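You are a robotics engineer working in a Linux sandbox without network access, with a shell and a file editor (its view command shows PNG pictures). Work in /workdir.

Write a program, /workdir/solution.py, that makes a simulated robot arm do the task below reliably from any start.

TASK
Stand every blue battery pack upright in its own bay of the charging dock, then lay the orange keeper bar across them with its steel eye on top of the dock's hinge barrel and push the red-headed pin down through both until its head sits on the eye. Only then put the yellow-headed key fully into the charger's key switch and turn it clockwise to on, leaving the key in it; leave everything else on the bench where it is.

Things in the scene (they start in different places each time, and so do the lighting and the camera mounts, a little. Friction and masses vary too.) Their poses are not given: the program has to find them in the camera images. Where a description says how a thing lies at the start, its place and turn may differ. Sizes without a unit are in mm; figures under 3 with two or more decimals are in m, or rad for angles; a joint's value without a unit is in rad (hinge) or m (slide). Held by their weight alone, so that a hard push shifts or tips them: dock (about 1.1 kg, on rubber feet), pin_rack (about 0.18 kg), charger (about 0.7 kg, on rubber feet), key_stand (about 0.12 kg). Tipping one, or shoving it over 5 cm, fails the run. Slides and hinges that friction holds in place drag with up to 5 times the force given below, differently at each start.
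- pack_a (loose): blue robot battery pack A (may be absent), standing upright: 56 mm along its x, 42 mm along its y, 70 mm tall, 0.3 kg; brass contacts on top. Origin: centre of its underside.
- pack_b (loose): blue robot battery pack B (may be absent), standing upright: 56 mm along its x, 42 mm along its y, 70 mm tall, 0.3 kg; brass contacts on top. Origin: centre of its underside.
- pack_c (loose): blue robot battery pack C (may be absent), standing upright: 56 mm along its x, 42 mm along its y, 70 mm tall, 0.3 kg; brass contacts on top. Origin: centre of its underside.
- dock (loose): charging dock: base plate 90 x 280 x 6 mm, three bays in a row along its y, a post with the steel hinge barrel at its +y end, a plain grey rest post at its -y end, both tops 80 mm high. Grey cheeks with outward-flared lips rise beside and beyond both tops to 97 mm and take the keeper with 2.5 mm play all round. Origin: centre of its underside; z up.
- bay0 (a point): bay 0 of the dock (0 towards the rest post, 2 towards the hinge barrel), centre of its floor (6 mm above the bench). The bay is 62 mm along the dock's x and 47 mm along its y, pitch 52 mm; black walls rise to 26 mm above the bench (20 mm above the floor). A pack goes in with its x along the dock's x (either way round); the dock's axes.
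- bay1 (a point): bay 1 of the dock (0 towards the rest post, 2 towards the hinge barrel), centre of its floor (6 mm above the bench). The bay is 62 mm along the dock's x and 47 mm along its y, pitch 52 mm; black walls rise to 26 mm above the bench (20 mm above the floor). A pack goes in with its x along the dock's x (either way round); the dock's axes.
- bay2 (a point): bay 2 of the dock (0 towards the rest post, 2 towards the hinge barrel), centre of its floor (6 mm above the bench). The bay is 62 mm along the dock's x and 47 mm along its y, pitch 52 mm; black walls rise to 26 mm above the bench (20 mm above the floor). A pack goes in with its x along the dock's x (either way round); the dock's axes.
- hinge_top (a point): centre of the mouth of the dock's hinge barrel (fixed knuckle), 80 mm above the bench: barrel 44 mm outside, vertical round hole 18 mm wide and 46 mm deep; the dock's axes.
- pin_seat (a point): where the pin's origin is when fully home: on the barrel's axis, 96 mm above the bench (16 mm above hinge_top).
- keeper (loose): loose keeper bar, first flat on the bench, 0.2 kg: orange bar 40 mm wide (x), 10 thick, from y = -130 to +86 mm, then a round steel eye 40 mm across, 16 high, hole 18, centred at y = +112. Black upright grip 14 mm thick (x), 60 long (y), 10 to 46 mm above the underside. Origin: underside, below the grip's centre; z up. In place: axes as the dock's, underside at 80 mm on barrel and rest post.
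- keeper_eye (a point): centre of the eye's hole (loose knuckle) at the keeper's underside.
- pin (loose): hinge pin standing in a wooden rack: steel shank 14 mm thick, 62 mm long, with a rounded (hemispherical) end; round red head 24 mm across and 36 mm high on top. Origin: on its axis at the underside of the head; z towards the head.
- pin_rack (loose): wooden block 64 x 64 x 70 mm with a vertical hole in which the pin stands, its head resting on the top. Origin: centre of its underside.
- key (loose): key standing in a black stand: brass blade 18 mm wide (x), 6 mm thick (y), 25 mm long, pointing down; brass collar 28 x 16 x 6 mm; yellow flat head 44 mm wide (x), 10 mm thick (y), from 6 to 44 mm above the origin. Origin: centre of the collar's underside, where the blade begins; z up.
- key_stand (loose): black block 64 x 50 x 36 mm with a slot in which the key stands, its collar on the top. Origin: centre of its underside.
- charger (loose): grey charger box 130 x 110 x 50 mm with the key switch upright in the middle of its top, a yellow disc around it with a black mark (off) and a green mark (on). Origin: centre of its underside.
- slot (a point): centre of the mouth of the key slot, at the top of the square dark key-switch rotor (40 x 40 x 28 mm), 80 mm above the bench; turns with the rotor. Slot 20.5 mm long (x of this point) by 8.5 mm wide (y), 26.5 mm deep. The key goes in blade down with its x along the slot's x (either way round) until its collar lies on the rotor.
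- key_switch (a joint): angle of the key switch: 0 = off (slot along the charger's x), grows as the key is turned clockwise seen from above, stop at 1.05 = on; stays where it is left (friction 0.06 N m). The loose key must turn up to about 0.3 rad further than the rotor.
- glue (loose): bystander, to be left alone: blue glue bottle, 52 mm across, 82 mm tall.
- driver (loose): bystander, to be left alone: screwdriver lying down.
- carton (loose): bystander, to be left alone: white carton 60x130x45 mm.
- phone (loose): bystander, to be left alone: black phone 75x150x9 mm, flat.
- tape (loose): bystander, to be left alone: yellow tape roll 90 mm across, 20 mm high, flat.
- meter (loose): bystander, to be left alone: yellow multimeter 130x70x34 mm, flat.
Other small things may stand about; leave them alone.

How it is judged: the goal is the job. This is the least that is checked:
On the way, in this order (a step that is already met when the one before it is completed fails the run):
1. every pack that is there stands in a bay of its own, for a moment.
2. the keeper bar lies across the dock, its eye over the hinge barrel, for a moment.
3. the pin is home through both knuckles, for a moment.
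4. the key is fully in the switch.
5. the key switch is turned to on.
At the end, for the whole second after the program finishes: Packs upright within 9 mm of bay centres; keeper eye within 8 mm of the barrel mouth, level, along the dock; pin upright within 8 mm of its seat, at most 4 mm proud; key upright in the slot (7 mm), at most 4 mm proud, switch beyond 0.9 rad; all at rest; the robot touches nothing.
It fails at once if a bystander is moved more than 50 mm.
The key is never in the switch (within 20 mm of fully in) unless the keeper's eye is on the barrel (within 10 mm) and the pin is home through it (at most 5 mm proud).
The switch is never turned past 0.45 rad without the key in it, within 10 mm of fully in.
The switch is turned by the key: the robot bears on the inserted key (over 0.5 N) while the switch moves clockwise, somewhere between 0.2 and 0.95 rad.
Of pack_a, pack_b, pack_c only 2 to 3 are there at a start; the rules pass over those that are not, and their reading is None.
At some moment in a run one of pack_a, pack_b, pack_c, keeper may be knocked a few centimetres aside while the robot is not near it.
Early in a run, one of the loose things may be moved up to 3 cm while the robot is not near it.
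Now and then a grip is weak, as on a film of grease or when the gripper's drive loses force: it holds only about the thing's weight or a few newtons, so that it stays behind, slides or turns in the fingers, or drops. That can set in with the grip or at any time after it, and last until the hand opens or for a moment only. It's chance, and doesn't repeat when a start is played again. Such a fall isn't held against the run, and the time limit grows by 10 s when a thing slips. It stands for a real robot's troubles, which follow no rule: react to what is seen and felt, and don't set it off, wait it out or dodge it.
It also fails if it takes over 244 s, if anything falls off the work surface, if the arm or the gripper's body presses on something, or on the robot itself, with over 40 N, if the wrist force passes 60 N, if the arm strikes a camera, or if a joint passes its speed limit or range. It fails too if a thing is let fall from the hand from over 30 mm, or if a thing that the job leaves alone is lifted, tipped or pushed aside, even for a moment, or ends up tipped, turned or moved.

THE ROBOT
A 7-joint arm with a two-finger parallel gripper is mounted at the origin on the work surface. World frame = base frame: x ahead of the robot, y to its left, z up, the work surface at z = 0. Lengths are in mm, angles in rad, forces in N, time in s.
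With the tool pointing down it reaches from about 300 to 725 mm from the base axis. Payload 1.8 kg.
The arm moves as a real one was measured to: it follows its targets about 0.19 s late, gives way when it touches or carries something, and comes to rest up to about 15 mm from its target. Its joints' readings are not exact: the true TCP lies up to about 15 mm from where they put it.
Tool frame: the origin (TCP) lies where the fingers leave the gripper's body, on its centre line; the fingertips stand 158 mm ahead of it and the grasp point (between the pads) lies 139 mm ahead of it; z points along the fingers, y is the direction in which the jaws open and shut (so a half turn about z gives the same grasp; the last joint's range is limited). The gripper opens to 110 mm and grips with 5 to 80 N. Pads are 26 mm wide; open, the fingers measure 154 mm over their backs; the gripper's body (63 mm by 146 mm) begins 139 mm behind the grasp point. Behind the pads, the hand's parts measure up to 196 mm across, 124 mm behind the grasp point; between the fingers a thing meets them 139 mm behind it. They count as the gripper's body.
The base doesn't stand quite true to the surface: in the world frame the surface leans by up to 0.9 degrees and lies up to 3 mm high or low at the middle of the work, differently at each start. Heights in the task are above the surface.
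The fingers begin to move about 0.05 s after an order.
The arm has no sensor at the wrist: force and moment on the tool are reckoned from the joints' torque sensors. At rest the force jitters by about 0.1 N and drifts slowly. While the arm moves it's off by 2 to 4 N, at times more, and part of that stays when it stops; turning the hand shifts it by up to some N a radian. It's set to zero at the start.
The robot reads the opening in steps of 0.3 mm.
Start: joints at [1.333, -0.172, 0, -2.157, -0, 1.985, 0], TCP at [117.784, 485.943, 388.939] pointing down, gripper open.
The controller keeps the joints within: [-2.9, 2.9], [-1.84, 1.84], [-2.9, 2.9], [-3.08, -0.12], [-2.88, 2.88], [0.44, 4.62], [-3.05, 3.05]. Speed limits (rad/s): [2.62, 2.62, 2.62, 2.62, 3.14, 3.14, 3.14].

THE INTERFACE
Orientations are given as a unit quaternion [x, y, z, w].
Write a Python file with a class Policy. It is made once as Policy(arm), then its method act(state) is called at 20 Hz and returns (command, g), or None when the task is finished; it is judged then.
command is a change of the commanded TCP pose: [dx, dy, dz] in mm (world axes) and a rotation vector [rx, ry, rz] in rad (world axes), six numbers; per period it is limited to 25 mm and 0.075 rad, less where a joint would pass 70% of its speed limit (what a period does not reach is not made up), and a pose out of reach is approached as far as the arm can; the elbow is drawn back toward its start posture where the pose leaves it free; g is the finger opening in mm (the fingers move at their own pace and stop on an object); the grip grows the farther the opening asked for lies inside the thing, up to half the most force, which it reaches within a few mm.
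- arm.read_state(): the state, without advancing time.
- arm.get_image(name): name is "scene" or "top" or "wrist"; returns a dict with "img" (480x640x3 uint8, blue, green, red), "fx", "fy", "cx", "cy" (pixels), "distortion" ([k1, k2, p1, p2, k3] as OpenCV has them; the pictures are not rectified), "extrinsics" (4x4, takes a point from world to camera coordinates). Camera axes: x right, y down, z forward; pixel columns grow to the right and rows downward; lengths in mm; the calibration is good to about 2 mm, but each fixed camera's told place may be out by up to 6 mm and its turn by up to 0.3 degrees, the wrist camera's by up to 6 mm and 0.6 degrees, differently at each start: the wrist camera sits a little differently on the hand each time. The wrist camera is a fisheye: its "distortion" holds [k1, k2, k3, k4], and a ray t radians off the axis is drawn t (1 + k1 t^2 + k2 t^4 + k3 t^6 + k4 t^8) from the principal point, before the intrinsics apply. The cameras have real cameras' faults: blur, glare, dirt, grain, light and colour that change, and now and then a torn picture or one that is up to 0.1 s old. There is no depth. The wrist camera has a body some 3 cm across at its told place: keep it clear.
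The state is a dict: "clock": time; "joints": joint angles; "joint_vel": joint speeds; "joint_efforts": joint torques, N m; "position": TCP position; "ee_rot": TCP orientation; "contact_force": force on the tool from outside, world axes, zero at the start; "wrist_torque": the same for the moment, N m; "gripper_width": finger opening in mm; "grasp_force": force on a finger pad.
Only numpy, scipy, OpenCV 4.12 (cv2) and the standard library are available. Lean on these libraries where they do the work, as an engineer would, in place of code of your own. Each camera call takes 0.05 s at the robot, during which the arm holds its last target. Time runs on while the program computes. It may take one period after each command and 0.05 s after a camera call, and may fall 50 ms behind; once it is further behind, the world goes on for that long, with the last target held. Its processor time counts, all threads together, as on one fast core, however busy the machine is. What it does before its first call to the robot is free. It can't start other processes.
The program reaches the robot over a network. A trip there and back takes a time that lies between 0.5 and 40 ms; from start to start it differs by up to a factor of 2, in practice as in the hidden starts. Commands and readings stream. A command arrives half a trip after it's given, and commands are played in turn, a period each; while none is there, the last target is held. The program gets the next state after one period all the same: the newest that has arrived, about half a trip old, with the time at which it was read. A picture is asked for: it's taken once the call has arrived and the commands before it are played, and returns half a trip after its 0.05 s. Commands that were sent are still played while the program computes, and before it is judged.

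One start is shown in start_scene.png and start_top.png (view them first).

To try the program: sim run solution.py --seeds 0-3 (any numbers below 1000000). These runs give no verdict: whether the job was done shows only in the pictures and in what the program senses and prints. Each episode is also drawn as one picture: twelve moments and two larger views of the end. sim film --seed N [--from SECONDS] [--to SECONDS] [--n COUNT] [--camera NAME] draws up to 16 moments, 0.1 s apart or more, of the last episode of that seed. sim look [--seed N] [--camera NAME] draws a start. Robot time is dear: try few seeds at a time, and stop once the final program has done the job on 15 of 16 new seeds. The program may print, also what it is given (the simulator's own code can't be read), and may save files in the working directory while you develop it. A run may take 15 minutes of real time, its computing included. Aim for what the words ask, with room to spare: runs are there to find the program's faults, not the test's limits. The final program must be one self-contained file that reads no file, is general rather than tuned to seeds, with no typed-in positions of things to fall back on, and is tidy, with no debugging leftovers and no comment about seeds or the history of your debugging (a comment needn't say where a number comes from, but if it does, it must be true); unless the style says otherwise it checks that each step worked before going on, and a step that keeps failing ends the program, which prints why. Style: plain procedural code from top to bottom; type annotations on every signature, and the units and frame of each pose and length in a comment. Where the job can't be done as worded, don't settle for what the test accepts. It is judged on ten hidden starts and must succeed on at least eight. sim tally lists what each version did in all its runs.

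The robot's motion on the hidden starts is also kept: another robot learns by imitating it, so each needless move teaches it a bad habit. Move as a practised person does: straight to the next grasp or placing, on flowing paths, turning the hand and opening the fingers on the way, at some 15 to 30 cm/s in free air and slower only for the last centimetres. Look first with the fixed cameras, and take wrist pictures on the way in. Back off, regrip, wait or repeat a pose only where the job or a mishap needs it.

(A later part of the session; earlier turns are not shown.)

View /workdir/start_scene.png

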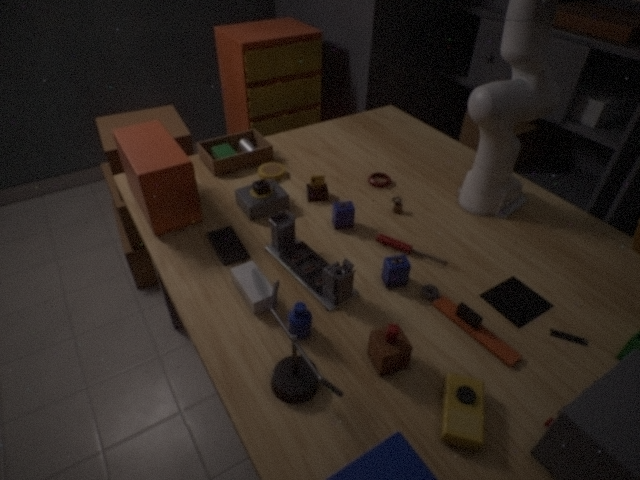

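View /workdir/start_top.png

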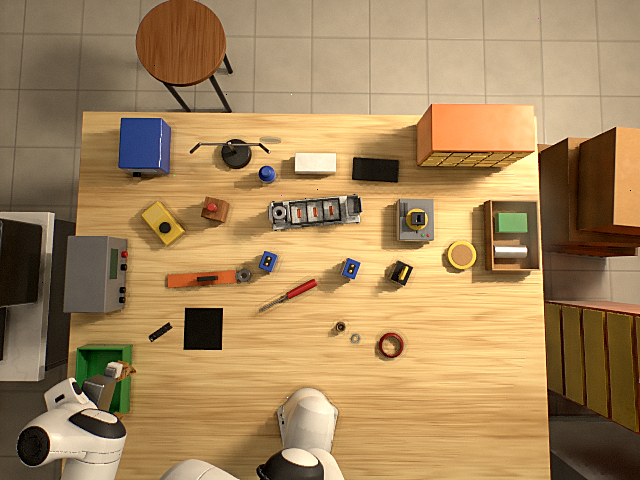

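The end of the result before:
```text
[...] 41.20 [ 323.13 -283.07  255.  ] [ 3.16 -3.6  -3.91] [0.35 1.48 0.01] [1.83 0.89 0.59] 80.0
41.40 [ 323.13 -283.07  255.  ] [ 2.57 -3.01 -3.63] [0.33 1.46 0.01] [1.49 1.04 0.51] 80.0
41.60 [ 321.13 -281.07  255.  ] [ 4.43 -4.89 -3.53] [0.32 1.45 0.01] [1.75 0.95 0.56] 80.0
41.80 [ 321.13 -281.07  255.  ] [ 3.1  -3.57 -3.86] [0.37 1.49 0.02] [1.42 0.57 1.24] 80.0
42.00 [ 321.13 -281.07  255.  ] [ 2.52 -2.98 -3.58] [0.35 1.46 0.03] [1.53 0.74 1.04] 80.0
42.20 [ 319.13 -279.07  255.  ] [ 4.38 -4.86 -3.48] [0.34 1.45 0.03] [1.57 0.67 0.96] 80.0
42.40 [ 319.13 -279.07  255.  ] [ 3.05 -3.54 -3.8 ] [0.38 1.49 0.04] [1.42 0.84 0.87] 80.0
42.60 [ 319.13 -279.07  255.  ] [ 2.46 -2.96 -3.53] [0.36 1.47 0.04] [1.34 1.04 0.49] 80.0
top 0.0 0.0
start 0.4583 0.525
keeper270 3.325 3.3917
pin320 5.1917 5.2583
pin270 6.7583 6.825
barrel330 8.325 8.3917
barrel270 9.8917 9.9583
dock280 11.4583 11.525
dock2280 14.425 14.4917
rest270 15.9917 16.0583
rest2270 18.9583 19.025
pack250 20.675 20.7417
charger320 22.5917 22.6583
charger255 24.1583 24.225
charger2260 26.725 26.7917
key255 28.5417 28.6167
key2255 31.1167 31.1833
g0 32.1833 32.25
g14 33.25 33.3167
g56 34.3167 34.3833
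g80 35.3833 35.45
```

```bash
cd /workdir; cat > dev/b.py <<'E'
import cv2,numpy as np
def g(n,box=(160,60,480,360),k=2): 
    return cv2.resize(cv2.imread('pics/s_%s.png'%n)[box[1]:box[3],box[0]:box[2]],None,fx=k,fy=k,interpolation=cv2.INTER_CUBIC)
def m(ns,o): cv2.imwrite(o,np.vstack([np.hstack([g(n) for n in ns[i:i+2]]) for i in range(0,len(ns),2)]))
m(['barrel330','barrel270','dock280','dock2280','rest270','rest2270'],'pics/a.png')
m(['keeper270','pin270','pack250','charger255','charger2260','key255'],'pics/b.png')
m(['g0','g14','g56','g80'],'pics/c.png')
E
python3 dev/b.py
```

View /workdir/pics/a.png

View /workdir/pics/b.png

View /workdir/pics/c.png

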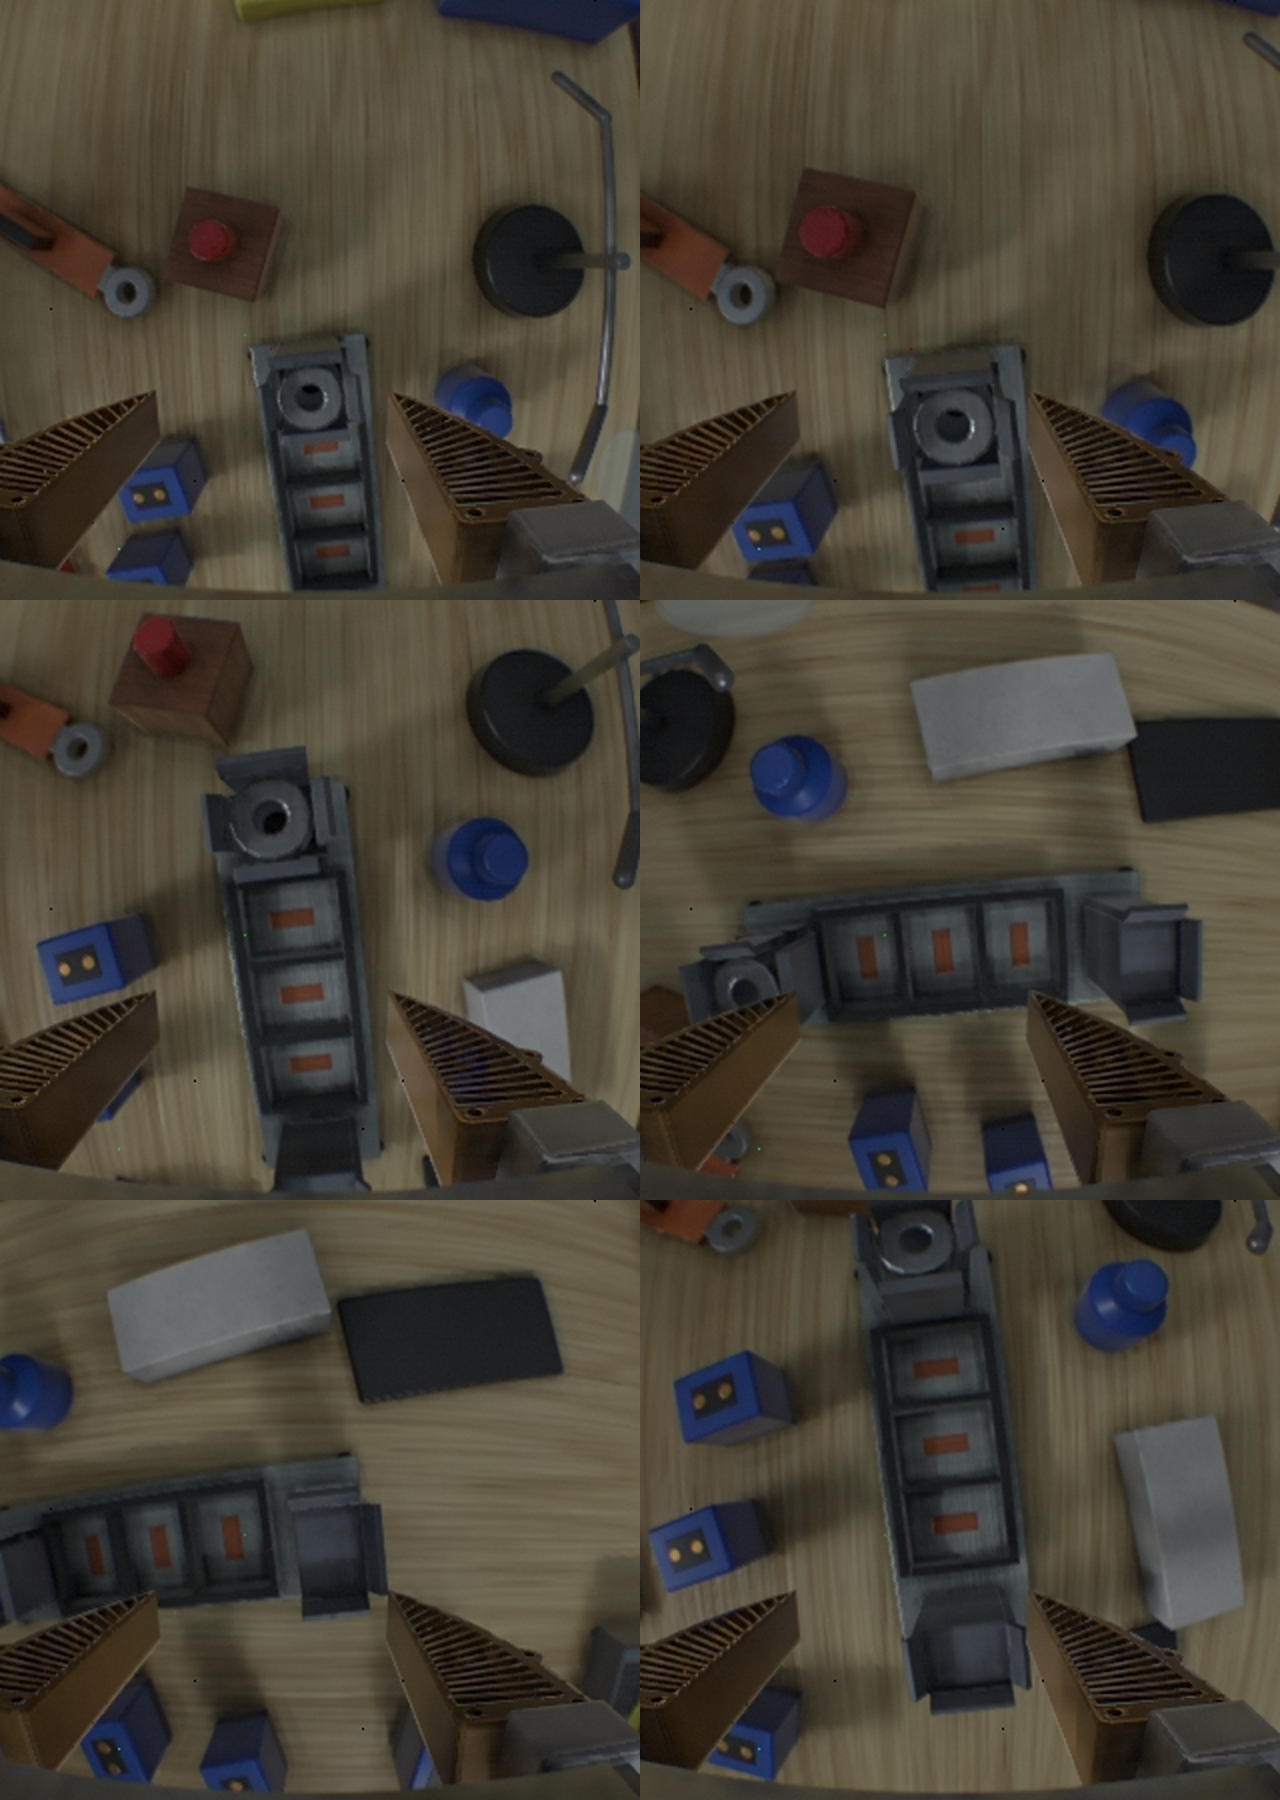

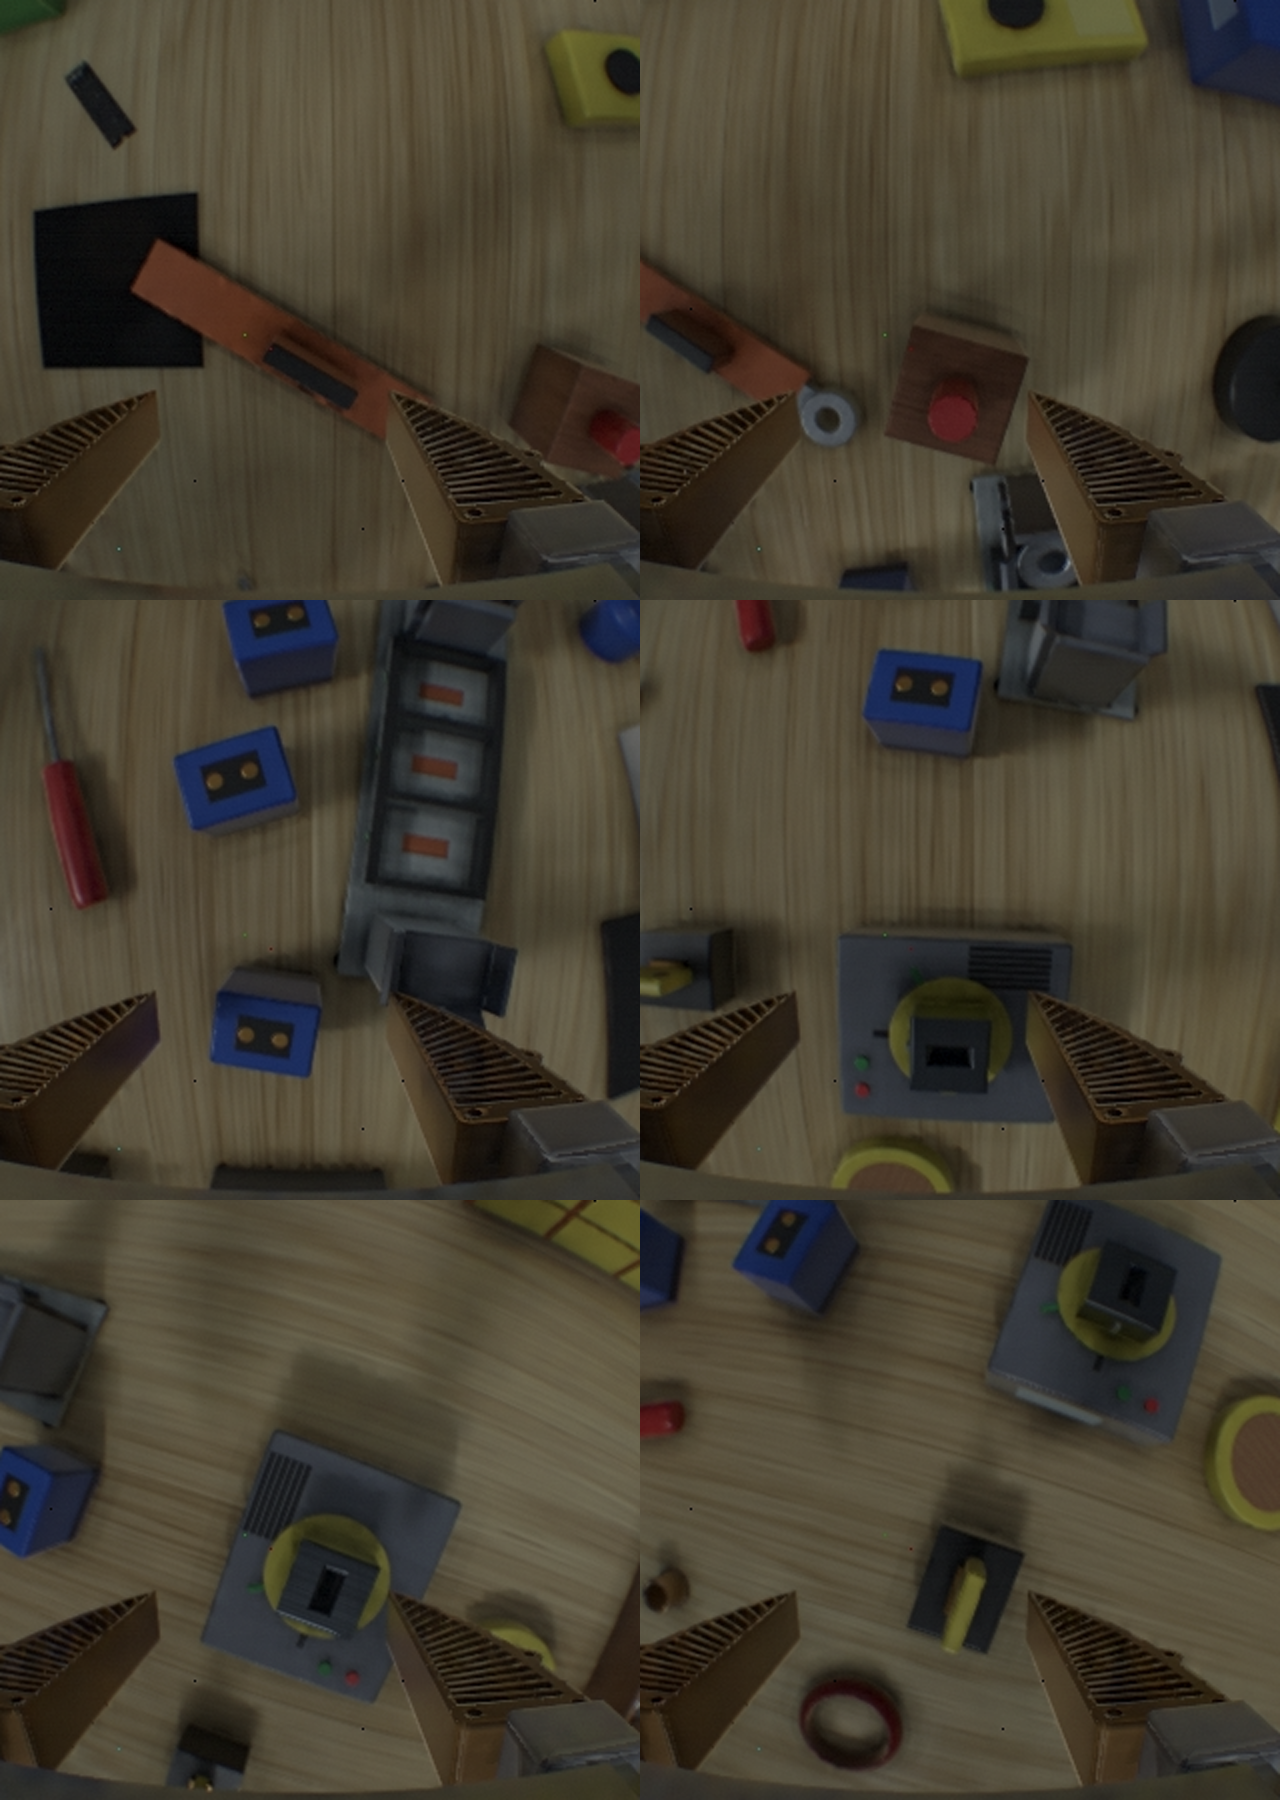

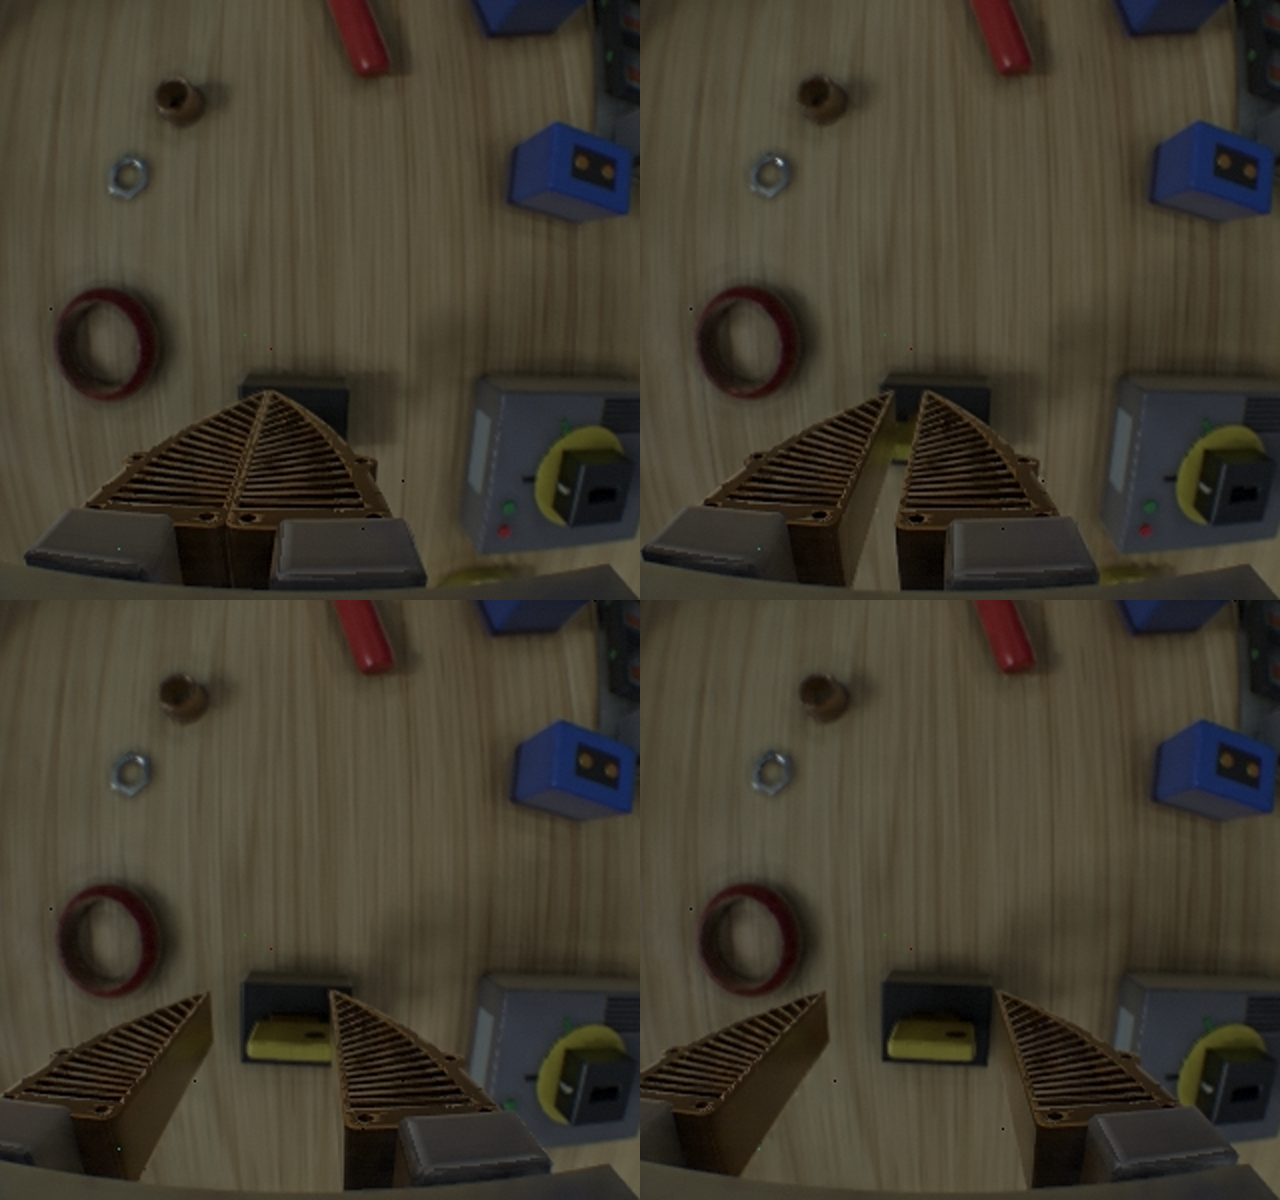

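```bash
cd /workdir; cat > dev/kin.py <<'E'
import numpy as np
from scipy.spatial.transform import Rotation as R
DH=[(0,333,0),(0,0,-np.pi/2),(0,316,np.pi/2),(82.5,0,np.pi/2),(-82.5,384,-np.pi/2),(0,0,np.pi/2),(88,0,np.pi/2)]
def fk(q):
    T=np.eye(4); ax=[];o=[]
    for (a,d,al),t in zip(DH,q):
        ca,sa,c,s=np.cos(al),np.sin(al),np.cos(t),np.sin(t)
        T=T@np.array([[c,-s,0,a],[s*ca,c*ca,-sa,-sa*d],[s*sa,c*sa,ca,ca*d],[0,0,0,1]])
        ax.append(T[:3,2]);o.append(T[:3,3])
    return T,np.array(ax),np.array(o)
def pose(st):
    T=np.eye(4); T[:3,:3]=R.from_quat(st['ee_rot']).as_matrix(); T[:3,3]=st['position']; return T
E
cat > dev/c.py <<'E'
import pickle,cv2,numpy as np,glob,sys
sys.path.insert(0,'dev'); from kin import *
np.set_printoptions(precision=2,suppress=True,linewidth=170)
log,pics=pickle.load(open('data/survey.pkl','rb'))
for i in (0,100,300,500): print((np.linalg.inv(fk(log[i][0]['joints'])[0])@pose(log[i][0]))[:3].ravel())
rows=[]
for i,(st,p,y,g) in enumerate(log):
    T,ax,o=fk(st['joints']); P=pose(st)
    J=np.vstack([np.cross(ax,P[:3,3]-o).T,ax.T])
    e=np.r_[p-P[:3,3],((R.from_euler('z',y)*R.from_euler('x',np.pi))*R.from_quat(st['ee_rot']).inv()).as_rotvec()]
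    dq=np.linalg.pinv(J)@e
    rows.append(np.r_[st['clock'],st['joints'],dq,st['joint_vel']])
rows=np.array(rows)
im=np.full((7*200,1800,3),255,np.uint8)
for j in range(7):
    x=rows[:,0]*41
    cv2.line(im,(0,j*200+100),(1800,j*200+100),(200,200,200))
    for k in (-10,10): cv2.line(im,(0,j*200+100+k*4),(1800,j*200+100+k*4),(230,230,230))
    for v,c in ((rows[:,8+j]*4000,(0,0,255)),(rows[:,15+j]*4000*.19,(255,0,0)),((rows[:,1+j]-rows[:,1+j].mean())*100,(0,160,0))):
        cv2.polylines(im,[np.c_[x,j*200+100-np.clip(v,-99,99)].astype(np.int32)],False,c)
cv2.imwrite('pics/a.png',im)
ims=[]
for f in sorted(glob.glob('data/start_*.pkl')):
    d=pickle.load(open(f,'rb')); ims.append(d['wrist'][0]['img'][230:380,80:520])
cv2.imwrite('pics/b.png',np.vstack([np.hstack(ims[i:i+3]) for i in range(0,15,3)]))
P={t:i['img'] for t,_,i,_ in pics}
cv2.imwrite('pics/c.png',np.vstack([cv2.resize(cv2.convertScaleAbs(P[k][240:370,a:a+260],alpha=2),None,fx=6,fy=6,interpolation=cv2.INTER_CUBIC) for k,a in (('g14',170),('g56',170))]))
E
python3 dev/c.py
```

View /workdir/pics/a.png

View /workdir/pics/b.png

View /workdir/pics/c.png

```text
[  1.    0.    0.   -0.   -0.    1.   -0.   -0.    0.    0.    1.  190.5]
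[  1.   -0.    0.    0.    0.    1.   -0.   -0.   -0.    0.    1.  190.5]
[  1.   -0.    0.    0.    0.    1.   -0.   -0.   -0.    0.    1.  190.5]
[  1.   -0.    0.    0.    0.    1.   -0.   -0.   -0.    0.    1.  190.5]
```

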